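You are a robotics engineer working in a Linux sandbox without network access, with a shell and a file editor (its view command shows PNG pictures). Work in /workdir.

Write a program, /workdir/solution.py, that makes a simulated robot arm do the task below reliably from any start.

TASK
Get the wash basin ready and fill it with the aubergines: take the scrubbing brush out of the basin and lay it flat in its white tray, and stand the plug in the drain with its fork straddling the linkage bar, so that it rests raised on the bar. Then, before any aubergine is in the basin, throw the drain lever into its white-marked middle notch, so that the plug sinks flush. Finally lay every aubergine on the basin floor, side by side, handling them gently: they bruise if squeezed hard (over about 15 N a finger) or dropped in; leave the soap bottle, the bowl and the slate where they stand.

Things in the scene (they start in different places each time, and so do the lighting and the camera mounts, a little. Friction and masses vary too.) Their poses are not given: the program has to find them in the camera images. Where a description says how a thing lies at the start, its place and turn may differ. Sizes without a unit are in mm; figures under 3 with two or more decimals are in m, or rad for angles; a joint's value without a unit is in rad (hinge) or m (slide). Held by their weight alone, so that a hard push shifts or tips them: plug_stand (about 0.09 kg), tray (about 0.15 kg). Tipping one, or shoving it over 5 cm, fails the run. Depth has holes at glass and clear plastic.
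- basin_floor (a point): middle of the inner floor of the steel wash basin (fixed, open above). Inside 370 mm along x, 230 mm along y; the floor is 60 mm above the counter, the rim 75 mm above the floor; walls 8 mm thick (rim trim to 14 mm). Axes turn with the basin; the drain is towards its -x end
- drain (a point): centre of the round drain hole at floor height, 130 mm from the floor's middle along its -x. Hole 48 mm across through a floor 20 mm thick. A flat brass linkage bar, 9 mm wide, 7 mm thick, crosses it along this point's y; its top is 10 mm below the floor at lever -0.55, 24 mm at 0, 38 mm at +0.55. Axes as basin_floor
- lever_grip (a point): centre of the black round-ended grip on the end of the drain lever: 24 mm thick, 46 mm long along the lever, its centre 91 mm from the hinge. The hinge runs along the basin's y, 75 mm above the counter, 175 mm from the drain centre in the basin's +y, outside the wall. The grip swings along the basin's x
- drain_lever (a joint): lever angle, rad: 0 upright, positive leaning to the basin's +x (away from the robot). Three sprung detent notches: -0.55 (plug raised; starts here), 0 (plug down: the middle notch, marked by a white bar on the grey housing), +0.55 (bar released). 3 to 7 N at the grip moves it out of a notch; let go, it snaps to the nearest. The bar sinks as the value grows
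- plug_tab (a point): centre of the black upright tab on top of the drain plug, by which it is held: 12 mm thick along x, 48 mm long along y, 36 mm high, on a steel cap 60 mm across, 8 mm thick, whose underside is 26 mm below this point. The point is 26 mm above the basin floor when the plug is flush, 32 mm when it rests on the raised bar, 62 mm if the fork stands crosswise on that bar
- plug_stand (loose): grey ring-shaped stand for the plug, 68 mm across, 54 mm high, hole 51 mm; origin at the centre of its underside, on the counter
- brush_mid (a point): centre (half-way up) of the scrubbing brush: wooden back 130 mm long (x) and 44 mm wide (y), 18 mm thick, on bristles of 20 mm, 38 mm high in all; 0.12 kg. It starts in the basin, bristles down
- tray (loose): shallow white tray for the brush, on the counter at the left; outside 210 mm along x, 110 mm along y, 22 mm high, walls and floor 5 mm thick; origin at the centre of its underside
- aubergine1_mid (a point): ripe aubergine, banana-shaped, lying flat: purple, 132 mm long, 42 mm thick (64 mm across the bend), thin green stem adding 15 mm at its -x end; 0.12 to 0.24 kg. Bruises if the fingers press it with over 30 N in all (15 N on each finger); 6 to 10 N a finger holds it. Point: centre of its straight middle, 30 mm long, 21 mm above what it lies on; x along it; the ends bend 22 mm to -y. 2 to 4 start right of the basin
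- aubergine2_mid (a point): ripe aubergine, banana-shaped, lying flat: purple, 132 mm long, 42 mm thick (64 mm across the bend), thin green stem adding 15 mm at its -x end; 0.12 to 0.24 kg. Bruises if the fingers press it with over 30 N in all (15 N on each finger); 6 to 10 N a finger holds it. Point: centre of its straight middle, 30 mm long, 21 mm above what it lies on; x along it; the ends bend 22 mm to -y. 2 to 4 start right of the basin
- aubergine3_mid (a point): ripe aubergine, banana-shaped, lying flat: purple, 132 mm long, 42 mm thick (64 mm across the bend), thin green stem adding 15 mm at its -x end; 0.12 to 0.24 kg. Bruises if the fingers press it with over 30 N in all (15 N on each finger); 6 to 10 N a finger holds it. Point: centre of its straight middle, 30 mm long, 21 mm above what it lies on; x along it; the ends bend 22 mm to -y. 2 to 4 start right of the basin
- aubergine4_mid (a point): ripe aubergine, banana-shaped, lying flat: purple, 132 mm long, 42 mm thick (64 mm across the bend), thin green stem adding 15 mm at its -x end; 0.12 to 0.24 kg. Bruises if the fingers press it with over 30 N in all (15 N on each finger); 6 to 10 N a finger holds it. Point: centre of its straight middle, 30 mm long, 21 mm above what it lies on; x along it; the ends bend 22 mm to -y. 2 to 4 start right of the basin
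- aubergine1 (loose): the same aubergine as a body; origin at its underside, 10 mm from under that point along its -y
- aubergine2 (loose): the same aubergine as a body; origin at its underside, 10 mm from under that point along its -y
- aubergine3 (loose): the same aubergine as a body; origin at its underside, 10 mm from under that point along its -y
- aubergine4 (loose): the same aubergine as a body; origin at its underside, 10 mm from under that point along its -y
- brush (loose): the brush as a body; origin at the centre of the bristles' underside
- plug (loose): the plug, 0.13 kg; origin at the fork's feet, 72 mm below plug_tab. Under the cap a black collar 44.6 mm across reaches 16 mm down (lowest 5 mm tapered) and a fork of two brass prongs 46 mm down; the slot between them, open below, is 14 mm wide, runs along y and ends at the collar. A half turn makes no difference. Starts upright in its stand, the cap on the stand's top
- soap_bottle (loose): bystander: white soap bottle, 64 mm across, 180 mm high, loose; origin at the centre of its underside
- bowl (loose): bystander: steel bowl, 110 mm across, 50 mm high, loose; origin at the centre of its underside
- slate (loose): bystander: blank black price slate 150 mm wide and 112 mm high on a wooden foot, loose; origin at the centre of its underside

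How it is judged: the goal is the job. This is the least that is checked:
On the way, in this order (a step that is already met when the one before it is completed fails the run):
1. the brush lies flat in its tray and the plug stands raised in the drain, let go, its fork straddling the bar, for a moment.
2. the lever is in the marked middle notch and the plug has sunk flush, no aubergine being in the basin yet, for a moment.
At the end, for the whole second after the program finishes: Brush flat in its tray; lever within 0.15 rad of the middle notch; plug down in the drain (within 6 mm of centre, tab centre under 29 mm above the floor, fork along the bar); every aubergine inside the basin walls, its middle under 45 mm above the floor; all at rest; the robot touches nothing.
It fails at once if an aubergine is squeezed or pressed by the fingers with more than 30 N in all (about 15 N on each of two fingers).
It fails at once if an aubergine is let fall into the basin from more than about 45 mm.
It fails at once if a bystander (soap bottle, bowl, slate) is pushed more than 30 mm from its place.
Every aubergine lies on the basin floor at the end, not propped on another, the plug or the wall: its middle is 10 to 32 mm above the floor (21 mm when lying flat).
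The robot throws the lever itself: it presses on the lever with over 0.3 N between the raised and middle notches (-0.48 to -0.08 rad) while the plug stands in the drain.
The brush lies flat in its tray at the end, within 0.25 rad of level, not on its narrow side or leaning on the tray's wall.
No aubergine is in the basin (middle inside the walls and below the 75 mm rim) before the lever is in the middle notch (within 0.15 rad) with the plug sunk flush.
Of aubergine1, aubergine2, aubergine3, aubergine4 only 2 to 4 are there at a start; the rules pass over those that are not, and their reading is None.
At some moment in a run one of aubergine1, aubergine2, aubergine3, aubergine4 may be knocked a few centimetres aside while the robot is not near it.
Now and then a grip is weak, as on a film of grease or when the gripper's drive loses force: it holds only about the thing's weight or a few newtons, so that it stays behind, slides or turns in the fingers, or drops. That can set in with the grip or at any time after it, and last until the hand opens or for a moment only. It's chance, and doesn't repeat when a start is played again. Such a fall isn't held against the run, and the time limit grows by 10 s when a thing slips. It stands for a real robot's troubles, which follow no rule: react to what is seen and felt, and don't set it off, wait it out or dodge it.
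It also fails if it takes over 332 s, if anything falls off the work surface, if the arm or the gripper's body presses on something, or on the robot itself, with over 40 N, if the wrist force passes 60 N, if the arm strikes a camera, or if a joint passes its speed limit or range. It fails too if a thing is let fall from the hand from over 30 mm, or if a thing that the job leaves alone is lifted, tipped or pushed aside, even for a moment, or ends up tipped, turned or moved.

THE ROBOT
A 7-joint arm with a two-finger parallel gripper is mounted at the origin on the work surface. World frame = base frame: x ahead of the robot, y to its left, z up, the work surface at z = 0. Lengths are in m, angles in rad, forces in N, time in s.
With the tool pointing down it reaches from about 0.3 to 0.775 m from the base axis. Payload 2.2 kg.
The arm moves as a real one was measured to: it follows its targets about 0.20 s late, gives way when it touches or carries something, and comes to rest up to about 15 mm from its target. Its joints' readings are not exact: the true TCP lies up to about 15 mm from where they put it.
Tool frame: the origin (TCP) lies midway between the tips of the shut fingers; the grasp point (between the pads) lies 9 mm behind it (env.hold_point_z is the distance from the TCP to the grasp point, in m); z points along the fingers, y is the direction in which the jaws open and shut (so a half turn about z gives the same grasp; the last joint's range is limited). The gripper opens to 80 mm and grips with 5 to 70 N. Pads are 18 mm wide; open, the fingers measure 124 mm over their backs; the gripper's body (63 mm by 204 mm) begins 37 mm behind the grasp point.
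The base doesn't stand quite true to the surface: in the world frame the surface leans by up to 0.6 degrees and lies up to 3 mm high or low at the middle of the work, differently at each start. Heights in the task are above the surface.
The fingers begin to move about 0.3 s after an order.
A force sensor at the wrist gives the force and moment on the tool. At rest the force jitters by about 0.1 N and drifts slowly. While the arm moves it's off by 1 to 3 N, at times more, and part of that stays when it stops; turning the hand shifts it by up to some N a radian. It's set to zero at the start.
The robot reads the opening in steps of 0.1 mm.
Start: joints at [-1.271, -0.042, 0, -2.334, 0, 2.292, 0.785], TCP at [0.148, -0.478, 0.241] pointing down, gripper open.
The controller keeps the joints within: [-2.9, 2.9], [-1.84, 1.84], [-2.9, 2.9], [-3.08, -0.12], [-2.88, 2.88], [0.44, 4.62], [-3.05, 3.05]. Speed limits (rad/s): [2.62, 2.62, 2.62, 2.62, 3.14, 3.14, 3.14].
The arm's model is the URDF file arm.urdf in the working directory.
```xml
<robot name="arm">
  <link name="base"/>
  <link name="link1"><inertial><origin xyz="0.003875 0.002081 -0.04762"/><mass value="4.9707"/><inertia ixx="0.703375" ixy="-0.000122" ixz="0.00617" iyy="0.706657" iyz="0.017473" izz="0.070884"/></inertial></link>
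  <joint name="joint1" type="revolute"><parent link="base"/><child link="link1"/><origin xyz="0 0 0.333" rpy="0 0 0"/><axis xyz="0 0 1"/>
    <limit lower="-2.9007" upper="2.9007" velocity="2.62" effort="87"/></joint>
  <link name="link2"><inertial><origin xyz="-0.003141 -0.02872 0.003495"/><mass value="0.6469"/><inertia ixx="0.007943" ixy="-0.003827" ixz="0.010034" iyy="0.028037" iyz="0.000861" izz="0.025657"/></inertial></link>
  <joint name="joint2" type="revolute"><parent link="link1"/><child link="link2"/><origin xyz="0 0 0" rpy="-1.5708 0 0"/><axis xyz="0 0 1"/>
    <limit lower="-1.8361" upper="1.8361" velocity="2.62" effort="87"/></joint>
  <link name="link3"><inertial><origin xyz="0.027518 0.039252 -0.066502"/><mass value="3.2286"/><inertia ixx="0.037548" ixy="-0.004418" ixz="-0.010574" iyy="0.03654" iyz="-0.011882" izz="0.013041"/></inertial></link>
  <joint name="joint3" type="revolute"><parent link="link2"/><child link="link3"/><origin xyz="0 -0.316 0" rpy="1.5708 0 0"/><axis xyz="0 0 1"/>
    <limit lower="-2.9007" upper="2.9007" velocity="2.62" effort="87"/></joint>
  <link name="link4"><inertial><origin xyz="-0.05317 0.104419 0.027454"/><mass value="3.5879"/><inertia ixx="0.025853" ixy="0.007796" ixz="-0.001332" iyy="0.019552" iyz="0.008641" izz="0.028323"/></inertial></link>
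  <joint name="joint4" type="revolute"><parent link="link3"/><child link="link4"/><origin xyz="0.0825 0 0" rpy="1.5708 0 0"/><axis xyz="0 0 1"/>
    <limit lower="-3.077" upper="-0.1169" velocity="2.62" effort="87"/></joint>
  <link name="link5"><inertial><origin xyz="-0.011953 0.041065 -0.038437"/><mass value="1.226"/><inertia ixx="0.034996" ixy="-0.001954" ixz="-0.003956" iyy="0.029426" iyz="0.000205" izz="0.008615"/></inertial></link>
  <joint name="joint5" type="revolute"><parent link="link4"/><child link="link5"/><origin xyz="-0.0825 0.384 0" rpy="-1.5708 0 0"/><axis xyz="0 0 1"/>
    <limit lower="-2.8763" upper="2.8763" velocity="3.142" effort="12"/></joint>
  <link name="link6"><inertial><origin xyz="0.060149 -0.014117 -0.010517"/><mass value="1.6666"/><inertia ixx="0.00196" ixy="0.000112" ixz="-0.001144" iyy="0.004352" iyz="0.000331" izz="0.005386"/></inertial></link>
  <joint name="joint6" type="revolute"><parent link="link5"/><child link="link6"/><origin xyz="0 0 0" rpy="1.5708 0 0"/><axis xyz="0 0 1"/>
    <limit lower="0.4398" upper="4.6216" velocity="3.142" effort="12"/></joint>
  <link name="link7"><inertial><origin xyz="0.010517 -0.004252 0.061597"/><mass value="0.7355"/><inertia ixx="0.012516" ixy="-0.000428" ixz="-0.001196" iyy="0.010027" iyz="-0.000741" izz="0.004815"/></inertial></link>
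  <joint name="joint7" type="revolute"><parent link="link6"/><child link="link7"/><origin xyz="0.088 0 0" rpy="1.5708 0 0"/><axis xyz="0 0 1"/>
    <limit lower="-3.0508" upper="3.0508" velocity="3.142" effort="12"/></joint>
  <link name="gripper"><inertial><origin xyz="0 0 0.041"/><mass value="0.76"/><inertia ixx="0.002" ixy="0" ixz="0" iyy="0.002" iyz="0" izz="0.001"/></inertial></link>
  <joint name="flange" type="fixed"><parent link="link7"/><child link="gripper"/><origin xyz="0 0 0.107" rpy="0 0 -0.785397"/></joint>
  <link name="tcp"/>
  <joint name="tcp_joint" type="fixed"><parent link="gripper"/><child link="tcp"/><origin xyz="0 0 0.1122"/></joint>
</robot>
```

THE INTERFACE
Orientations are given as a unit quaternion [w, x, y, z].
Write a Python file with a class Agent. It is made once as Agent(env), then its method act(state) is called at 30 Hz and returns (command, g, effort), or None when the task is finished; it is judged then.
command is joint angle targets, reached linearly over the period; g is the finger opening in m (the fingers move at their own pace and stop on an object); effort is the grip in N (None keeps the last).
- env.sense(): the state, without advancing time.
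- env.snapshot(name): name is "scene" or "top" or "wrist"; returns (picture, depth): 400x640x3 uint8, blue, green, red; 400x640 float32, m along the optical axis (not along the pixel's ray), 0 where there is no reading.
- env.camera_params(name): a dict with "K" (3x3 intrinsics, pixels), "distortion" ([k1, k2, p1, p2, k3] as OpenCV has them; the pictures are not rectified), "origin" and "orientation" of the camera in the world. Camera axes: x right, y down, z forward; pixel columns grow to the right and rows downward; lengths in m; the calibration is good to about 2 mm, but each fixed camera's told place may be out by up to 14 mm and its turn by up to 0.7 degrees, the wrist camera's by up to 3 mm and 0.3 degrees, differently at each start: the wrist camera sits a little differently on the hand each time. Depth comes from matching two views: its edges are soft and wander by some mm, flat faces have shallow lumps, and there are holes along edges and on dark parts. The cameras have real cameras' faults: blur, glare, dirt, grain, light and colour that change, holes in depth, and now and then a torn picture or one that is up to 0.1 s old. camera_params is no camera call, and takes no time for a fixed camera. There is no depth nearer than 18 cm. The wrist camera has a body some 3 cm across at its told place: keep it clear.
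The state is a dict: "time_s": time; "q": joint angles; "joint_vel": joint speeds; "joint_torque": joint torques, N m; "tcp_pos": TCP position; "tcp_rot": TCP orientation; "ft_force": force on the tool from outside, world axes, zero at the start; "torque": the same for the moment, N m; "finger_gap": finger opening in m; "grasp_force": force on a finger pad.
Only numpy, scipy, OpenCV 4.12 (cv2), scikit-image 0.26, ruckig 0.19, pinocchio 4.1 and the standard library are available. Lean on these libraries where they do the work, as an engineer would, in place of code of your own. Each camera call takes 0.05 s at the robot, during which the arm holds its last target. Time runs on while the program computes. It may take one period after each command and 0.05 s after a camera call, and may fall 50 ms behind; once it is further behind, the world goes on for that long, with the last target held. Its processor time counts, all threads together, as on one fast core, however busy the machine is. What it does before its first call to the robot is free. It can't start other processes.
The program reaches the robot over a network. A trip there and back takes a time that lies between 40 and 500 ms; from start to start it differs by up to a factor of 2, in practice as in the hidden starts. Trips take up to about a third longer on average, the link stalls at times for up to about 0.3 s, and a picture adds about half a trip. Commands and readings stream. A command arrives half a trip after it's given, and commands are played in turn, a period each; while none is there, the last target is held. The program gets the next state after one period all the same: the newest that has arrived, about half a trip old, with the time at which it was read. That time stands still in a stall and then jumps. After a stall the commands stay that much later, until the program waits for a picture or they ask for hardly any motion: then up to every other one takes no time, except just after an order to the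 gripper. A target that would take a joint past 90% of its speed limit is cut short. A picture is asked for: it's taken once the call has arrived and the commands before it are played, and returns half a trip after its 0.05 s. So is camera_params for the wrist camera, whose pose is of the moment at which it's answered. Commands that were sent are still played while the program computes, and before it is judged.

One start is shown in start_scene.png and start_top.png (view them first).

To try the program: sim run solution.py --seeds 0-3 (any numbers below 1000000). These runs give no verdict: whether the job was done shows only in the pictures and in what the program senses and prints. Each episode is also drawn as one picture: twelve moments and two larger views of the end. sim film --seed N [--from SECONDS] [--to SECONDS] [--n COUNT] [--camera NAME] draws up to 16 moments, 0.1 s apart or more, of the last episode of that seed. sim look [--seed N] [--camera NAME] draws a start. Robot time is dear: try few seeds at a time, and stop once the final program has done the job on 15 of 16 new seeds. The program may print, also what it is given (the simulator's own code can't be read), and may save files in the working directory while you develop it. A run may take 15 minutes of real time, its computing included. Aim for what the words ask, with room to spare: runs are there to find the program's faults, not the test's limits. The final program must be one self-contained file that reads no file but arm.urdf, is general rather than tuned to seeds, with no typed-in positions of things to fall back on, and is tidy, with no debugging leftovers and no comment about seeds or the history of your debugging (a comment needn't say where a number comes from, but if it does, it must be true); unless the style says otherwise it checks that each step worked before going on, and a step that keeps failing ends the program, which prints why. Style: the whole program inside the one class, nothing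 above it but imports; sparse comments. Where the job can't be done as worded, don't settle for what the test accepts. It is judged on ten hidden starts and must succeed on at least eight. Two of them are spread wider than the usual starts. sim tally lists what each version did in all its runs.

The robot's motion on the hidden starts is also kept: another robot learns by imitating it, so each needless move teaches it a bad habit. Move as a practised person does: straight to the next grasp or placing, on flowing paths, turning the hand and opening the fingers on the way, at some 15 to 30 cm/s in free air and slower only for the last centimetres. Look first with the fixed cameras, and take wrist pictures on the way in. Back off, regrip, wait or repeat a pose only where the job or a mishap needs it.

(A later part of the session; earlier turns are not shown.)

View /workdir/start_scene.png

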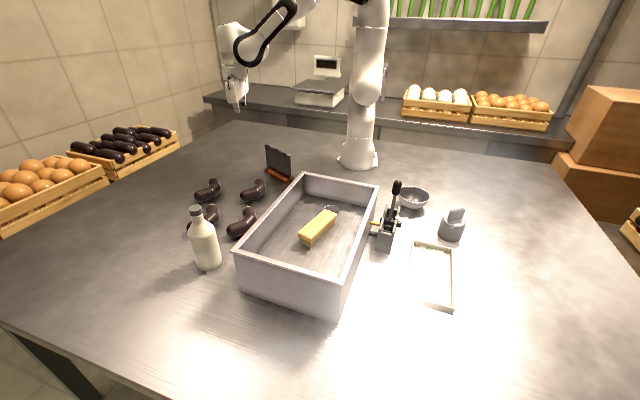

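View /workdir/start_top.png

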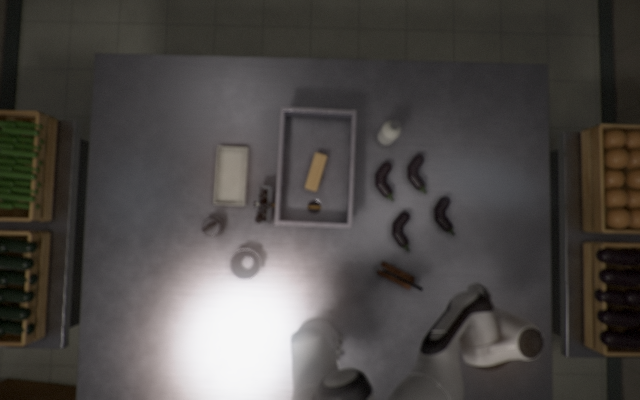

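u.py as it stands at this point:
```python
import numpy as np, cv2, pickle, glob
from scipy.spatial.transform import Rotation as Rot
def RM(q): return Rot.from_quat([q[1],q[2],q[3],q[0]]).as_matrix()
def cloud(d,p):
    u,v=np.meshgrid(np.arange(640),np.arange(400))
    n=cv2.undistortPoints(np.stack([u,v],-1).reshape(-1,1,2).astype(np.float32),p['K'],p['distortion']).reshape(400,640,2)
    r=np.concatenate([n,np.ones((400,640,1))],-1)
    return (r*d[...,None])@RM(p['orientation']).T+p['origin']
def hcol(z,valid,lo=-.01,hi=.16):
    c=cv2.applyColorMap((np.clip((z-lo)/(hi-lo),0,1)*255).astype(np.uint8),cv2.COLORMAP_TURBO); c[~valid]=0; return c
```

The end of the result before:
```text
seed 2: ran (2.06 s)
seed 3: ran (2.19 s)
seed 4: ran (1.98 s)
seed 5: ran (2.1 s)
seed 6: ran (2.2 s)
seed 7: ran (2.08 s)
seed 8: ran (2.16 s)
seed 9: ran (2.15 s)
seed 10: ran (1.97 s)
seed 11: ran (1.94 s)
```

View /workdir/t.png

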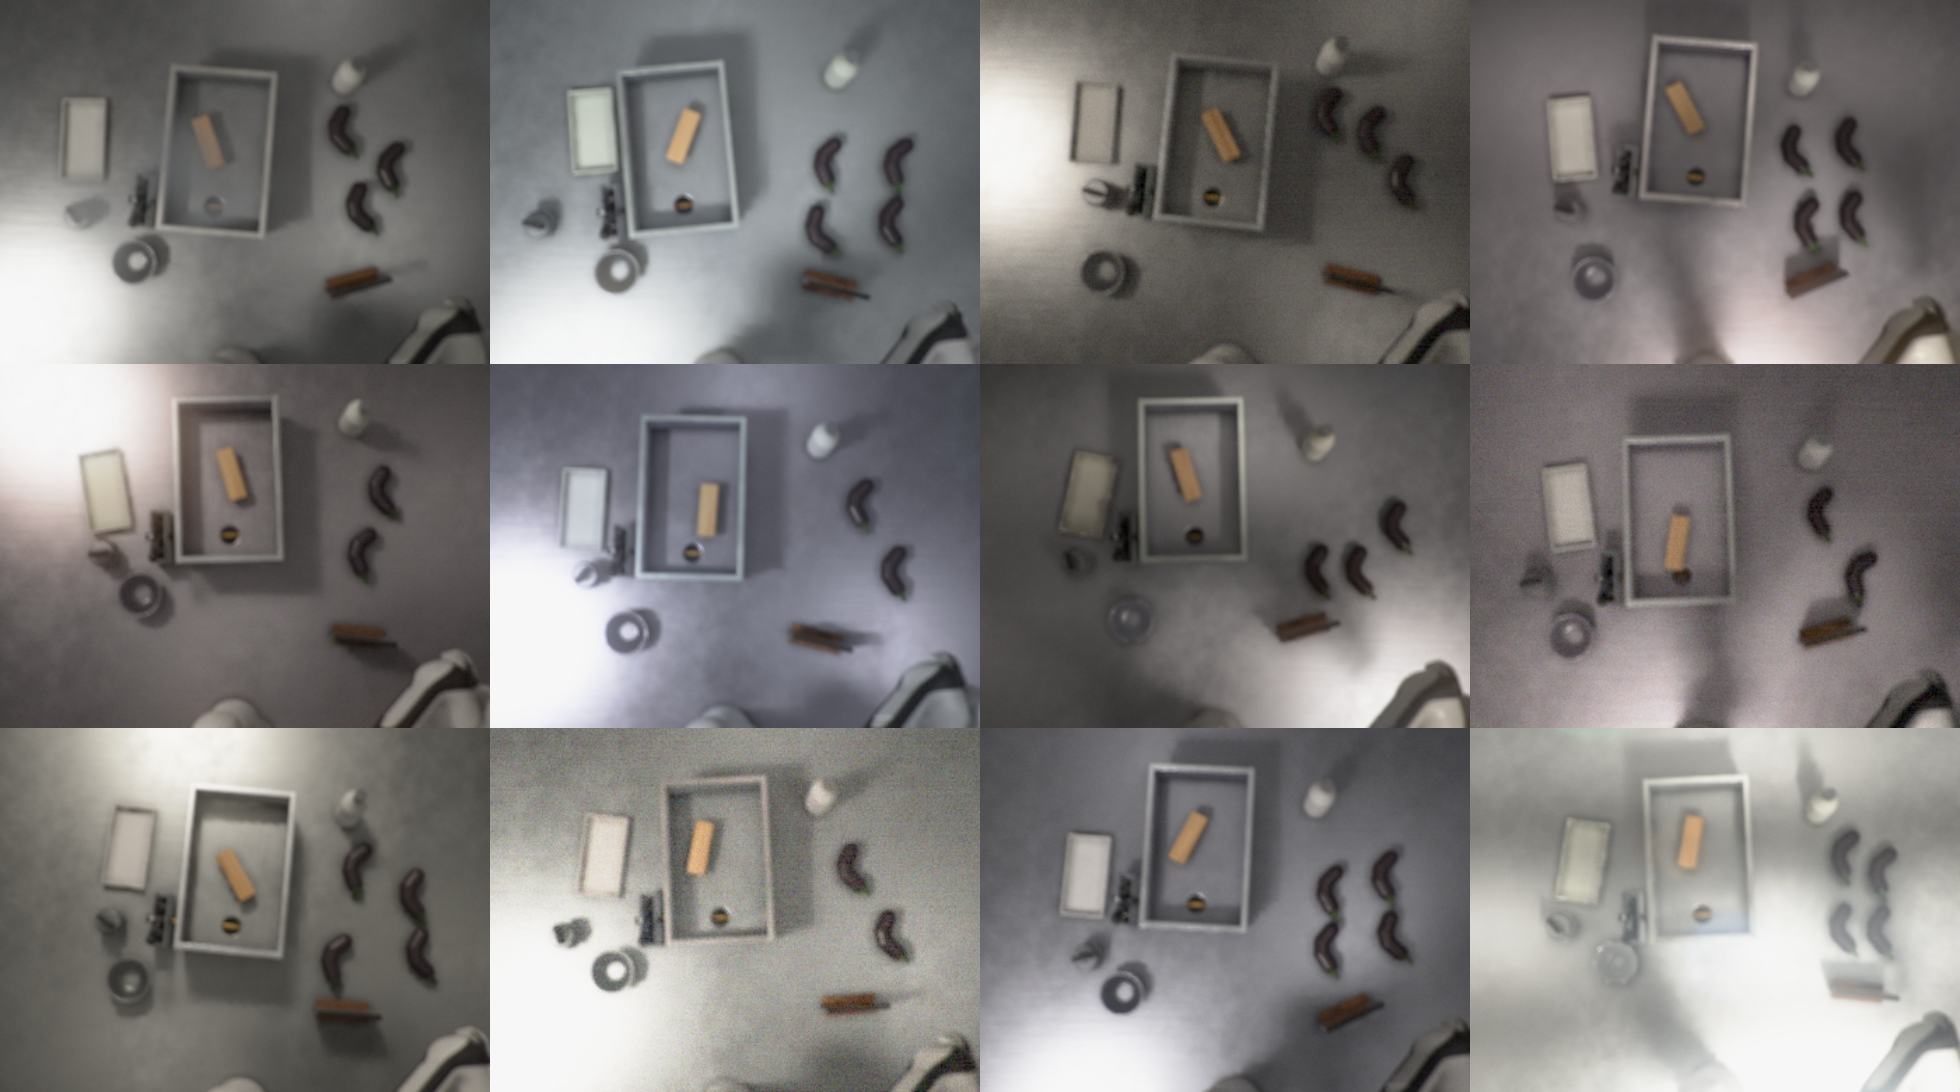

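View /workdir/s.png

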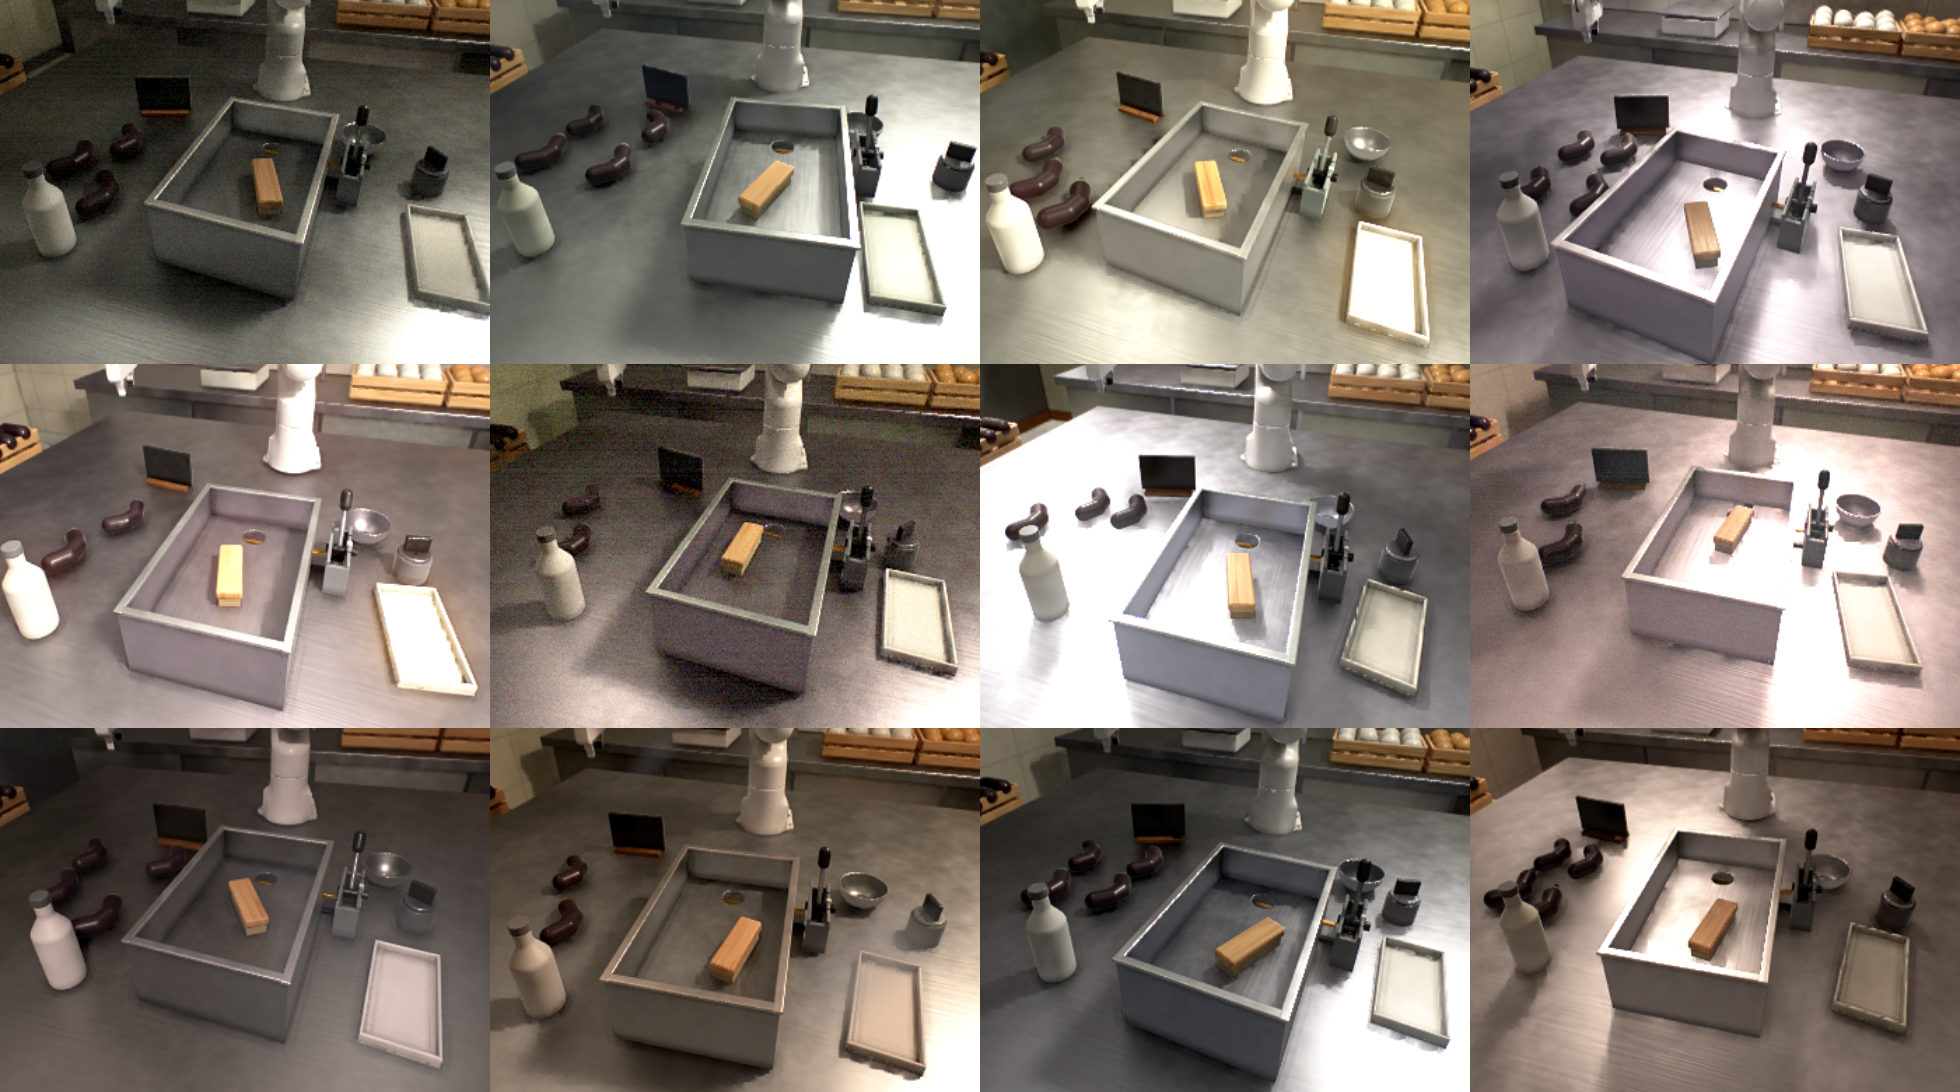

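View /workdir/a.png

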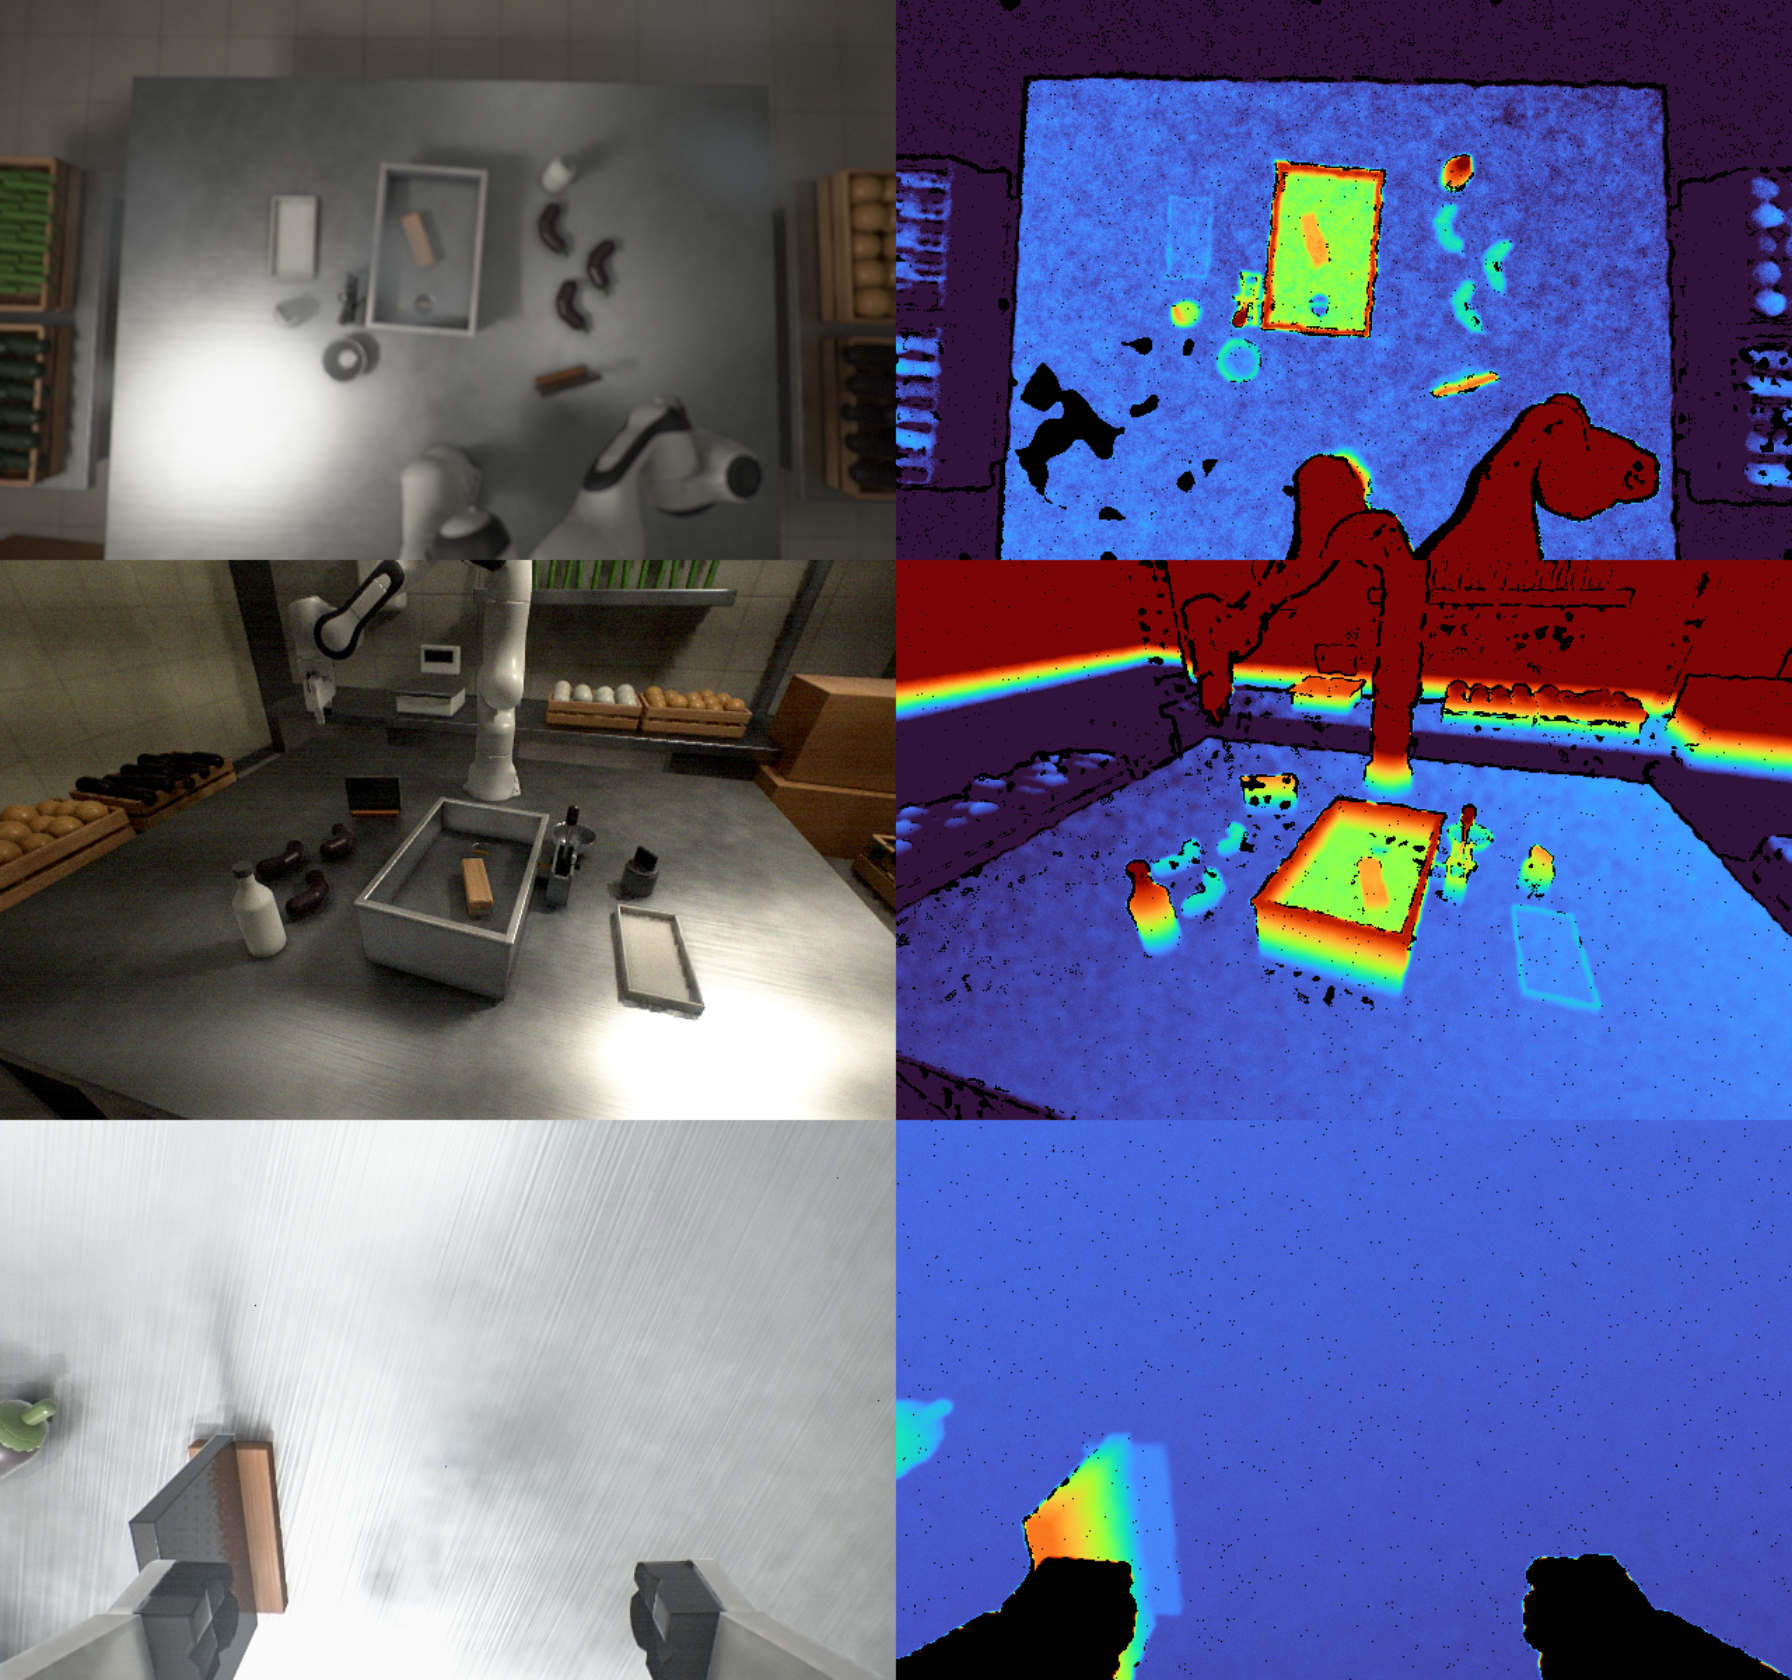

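```bash
cd /workdir; cat >> u.py <<'E'
def level(P):
    m=(P[:,0]>.15)&(P[:,0]<.9)&(abs(P[:,1])<.6)&(abs(P[:,2])<.04)
    Q=P[m][::5];A=np.c_[Q[:,:2],np.ones(len(Q))];c=np.array([0,0,np.median(Q[:,2])])
    for t in(.02,.01,.006,.005):
        k=abs(Q[:,2]-A@c)<t;c=np.linalg.lstsq(A[k],Q[k,2],rcond=None)[0]
    P=P.copy();P[:,2]-=P[:,:2]@c[:2]+c[2];return P,c
def grid(P,r=.004):
    H=np.full((int(.8/r),int(1.2/r)),-1.,np.float32);i=((.95-P[:,0])/r).astype(int);j=((.6-P[:,1])/r).astype(int)
    m=(i>=0)&(i<H.shape[0])&(j>=0)&(j<H.shape[1])&(P[:,2]<.3);np.maximum.at(H,(i[m],j[m]),P[m,2]);return H
E
cat > v2.py <<'E'
from u import *
fs=sorted(glob.glob('d/cap*.pkl'))
for n in ['top','scene']:
  T=[]
  for f in fs:
    o=pickle.load(open(f,'rb'));im,d,p=o[n][0];P,c=level(cloud(d,p)[d>0]);print(n,c.round(4))
    H=grid(P);T.append(cv2.resize(hcol(H,H>-1,-.01,.14),None,fx=2,fy=2,interpolation=0))
  cv2.imwrite(n+'.png',np.vstack([np.hstack(T[i:i+3]) for i in (0,3,6,9)]))
W=[]
for f in fs:
    o=pickle.load(open(f,'rb'));im,d,p=o['wrist'][0];st=o['st'];R=RM(st['tcp_rot'])
    print(R.T@(p['origin']-st['tcp_pos']),Rot.from_matrix(R.T@RM(p['orientation'])).as_euler('xyz',True),level(cloud(d,p)[d>0]+[.3,.4,0])[1].round(4))
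    e=cv2.Canny((d==0).astype(np.uint8)*255,50,100);im=im.copy();im[e>0]=(0,0,255);W.append(im[290:])
cv2.imwrite('w.png',cv2.resize(np.vstack([np.hstack(W[i:i+2]) for i in range(0,12,2)]),None,fx=1.5,fy=1.5))
E
python3 v2.py
```

View /workdir/top.png

View /workdir/scene.png

View /workdir/w.png

```text
top [-0.0039  0.0062  0.0116]
top [-0.0106  0.0099 -0.0086]
top [0.0036 0.0108 0.0091]
top [-0.0093  0.0012 -0.0087]
top [ 0.0067 -0.0057  0.0006]
top [-0.0013  0.0097 -0.0042]
top [-0.0032 -0.0027  0.0131]
top [-0.0044 -0.0051  0.0109]
top [ 0.0126  0.0081 -0.0051]
top [-0.0057 -0.0057  0.0035]
top [-0.013   0.0143  0.0029]
top [-0.0035 -0.0041 -0.0072]
scene [-0.006   0.0143  0.013 ]
scene [-0.006   0.0044 -0.007 ]
scene [-0.0006  0.0167 -0.0057]
scene [-0.0144 -0.0031  0.0228]
scene [ 0.0115 -0.001  -0.0112]
scene [-0.0048  0.0031  0.0086]
scene [ 0.0036 -0.0097 -0.0068]
scene [-0.0034  0.0045  0.0084]
scene [-0.0029  0.012   0.0059]
scene [-0.0045  0.005  -0.0006]
scene [-0.0035  0.0102  0.0025]
scene [-0.0022 -0.0067 -0.001 ]
[ 0.07033499  0.00397614 -0.09261746] [-1.90481556e+01 -3.85906591e-03  8.99795496e+01] [ 0.0091 -0.0158  0.003 ]
[ 0.07033489  0.00397689 -0.09262488] [-1.90484795e+01 -3.74375080e-03  8.99801434e+01] [-0.0019 -0.0224  0.0108]
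[ 0.07032927  0.00398591 -0.09262413] [-1.90491696e+01 -4.10610272e-03  8.99810103e+01] [ 0.0048 -0.0176 -0.    ]
[ 0.07033283  0.00398019 -0.09261996] [-1.90488862e+01 -3.68646700e-03  8.99808424e+01] [ 0.0004 -0.0235  0.0085]
[ 0.07033222  0.00397563 -0.09262102] [-1.90486431e+01 -3.31335383e-03  8.99793467e+01] [ 0.0172 -0.0188 -0.0075]
[ 0.07033537  0.00397991 -0.09262697] [-1.90478093e+01 -3.61521397e-03  8.99808753e+01] [ 0.0049 -0.0155 -0.001 ]
[ 0.07032737  0.00397028 -0.09261972] [-1.90497374e+01 -3.42897071e-03  8.99787010e+01] [-0.001  -0.0243  0.009 ]
[ 0.07033312  0.0039722  -0.09261738] [-1.90494064e+01 -4.19708459e-03  8.99799940e+01] [-0.0004 -0.0199  0.0119]
[ 0.07033993  0.0039742  -0.09263338] [-1.90473304e+01 -3.66978061e-03  8.99796287e+01] [ 0.0087 -0.0129 -0.0012]
[ 0.07032909  0.00398978 -0.09261   ] [-1.90502795e+01 -4.21490281e-03  8.99815239e+01] [-0.0012 -0.0304  0.0098]
[ 0.07033283  0.00397657 -0.09262376] [-1.90480970e+01 -3.58445202e-03  8.99802029e+01] [ 0.0012 -0.0189  0.0064]
[ 0.07033714  0.00397813 -0.09263434] [-1.90482229e+01 -3.54812190e-03  8.99798051e+01] [ 0.005  -0.0274  0.0013]
```

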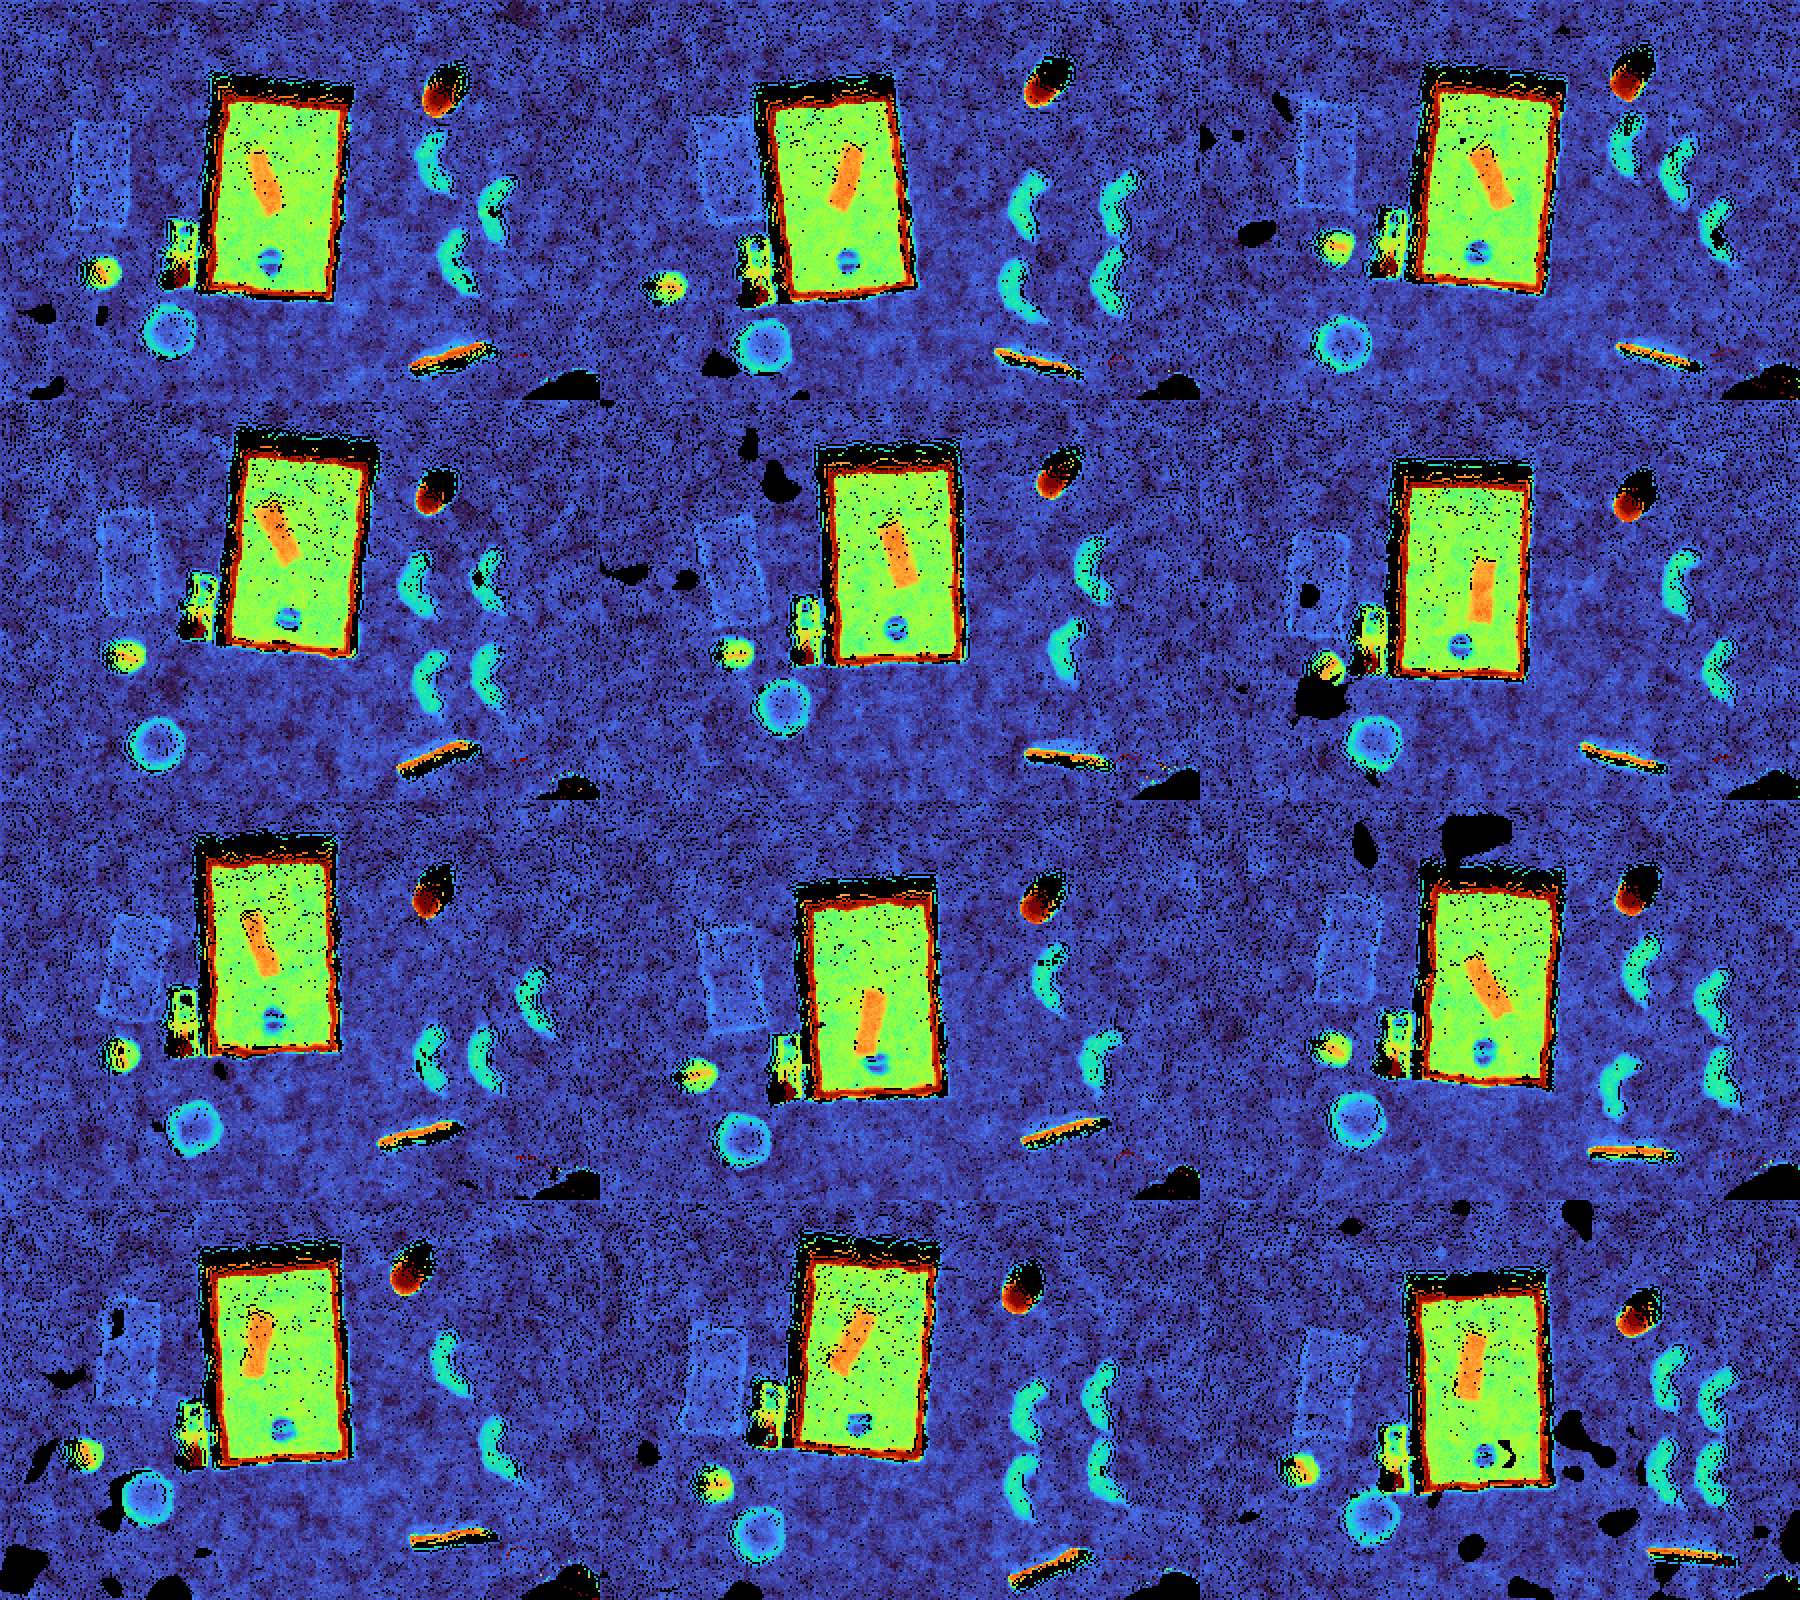

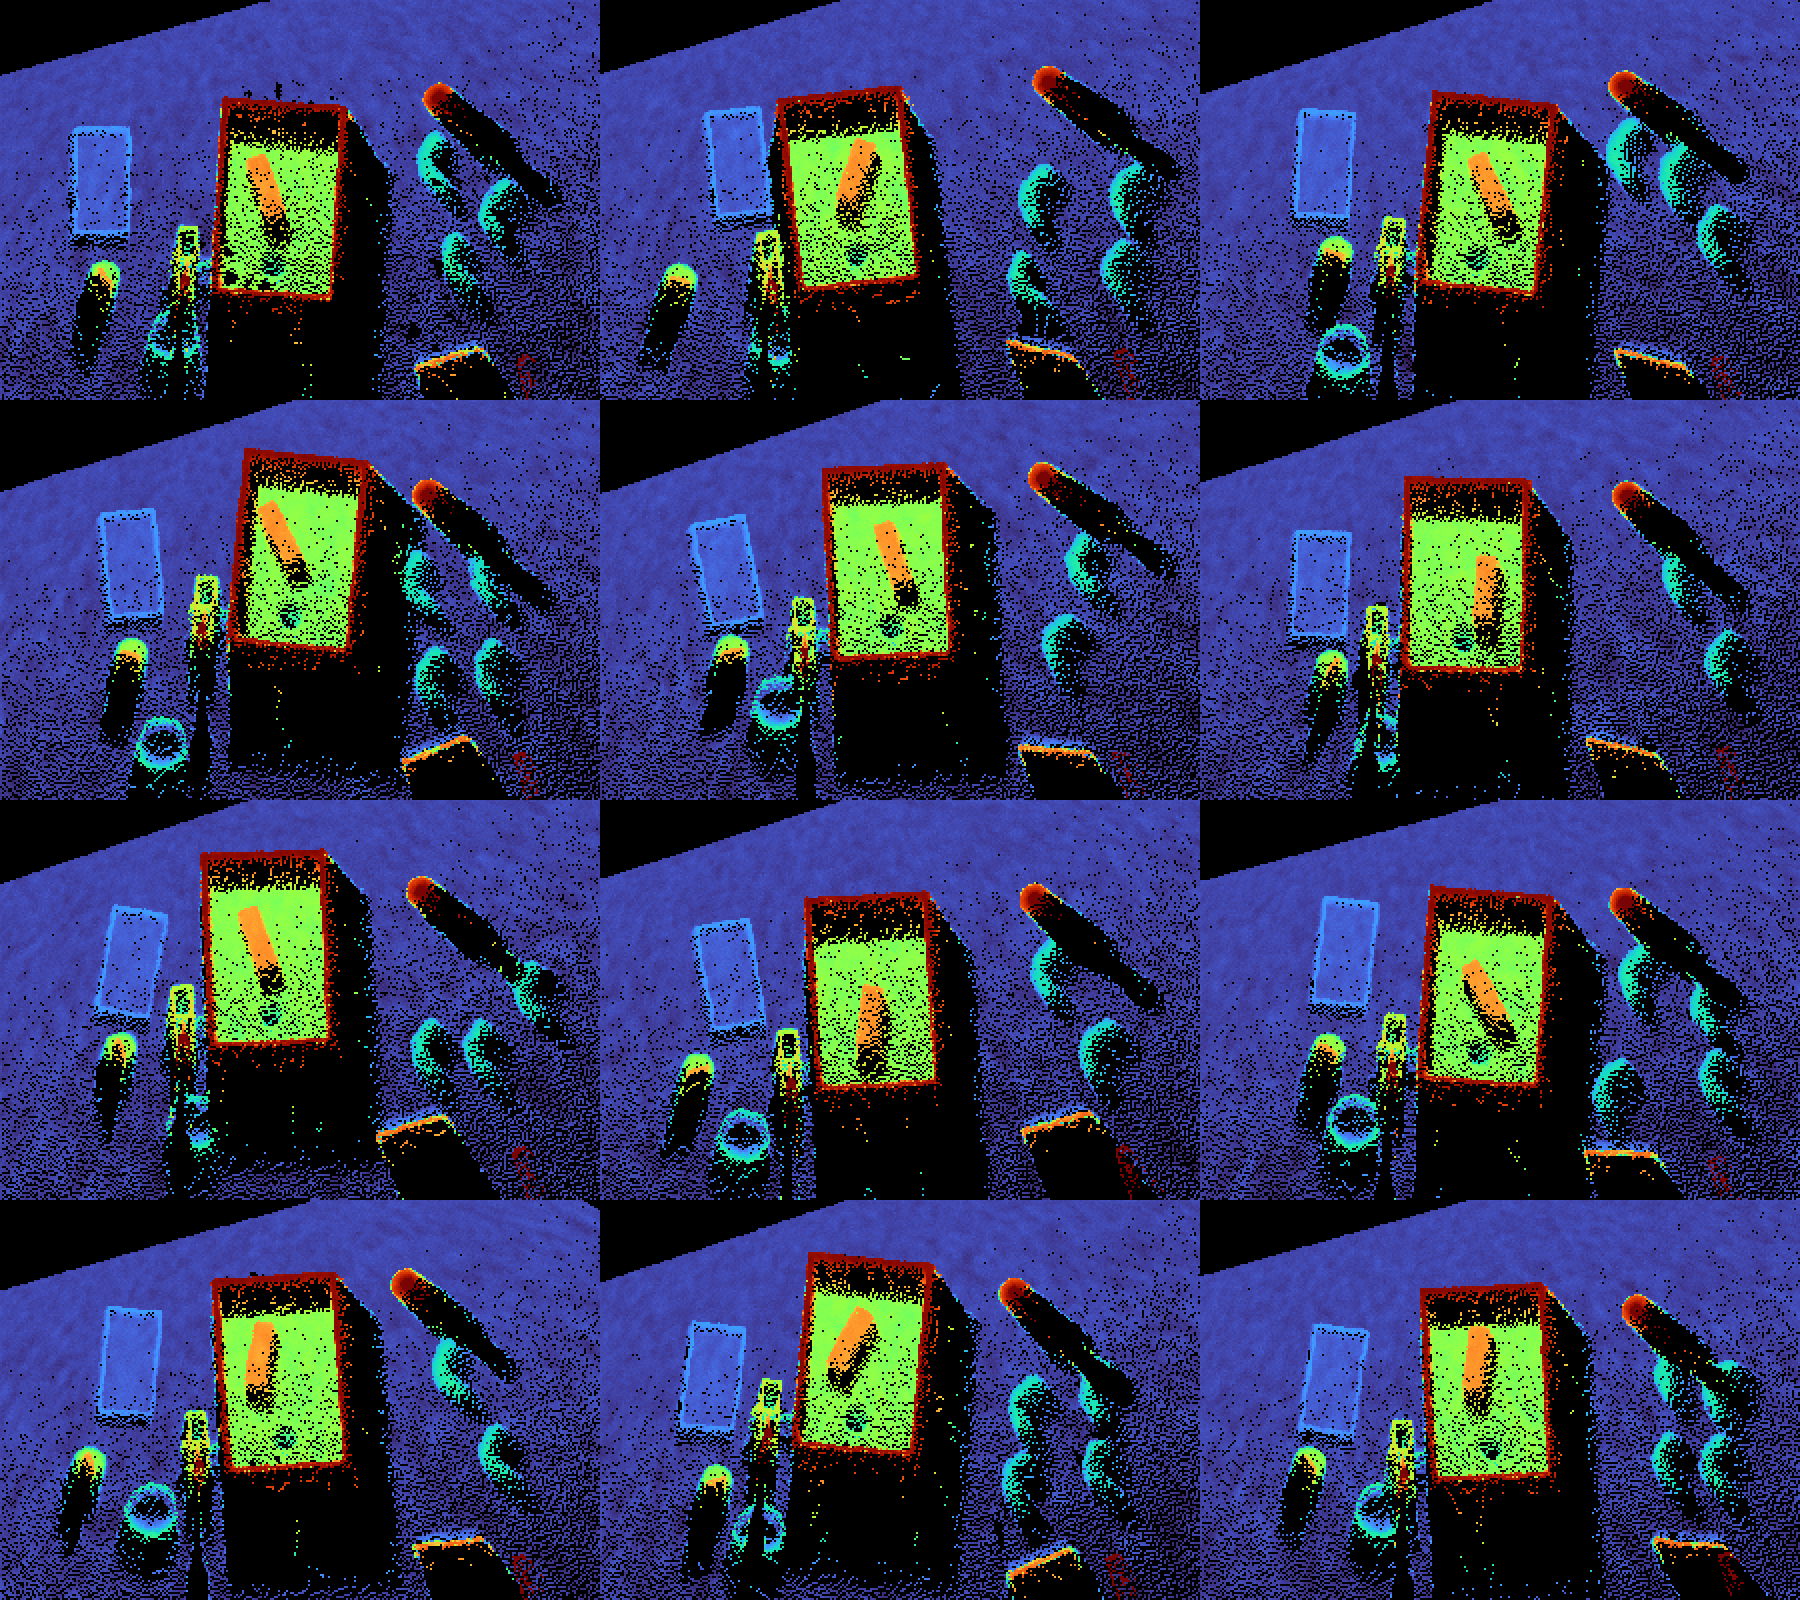

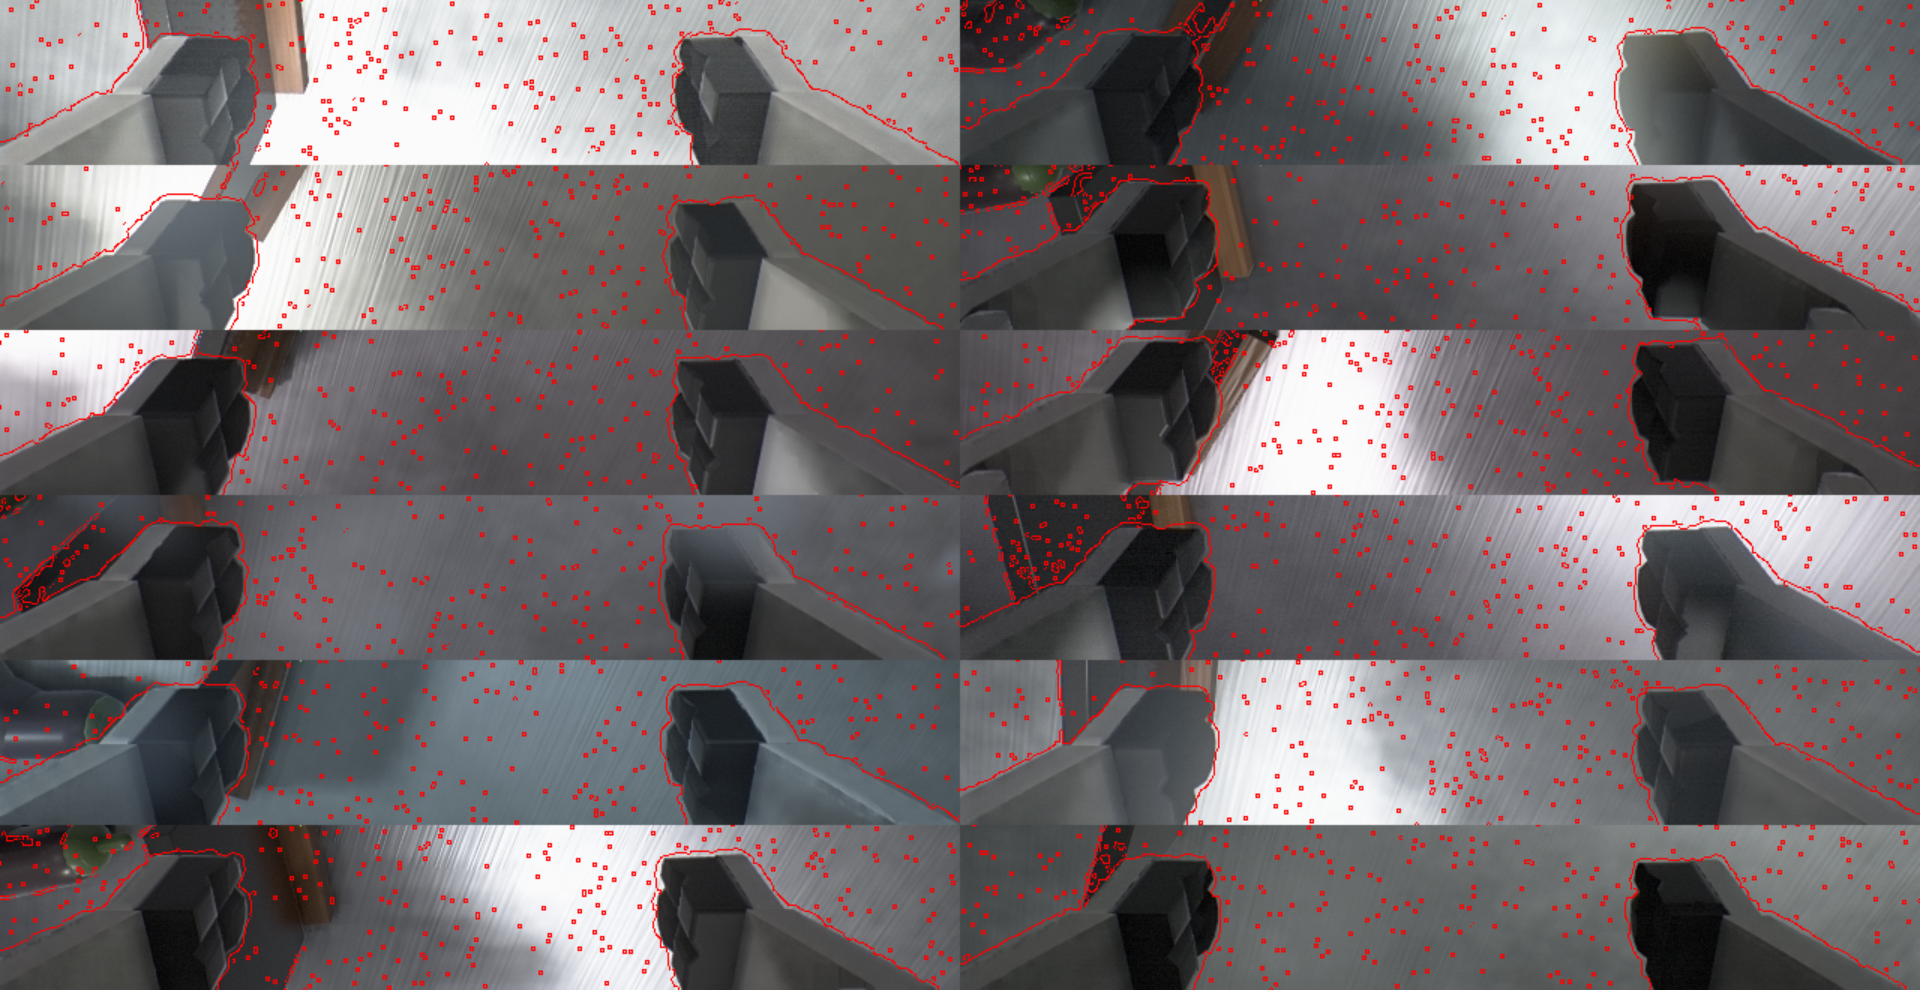

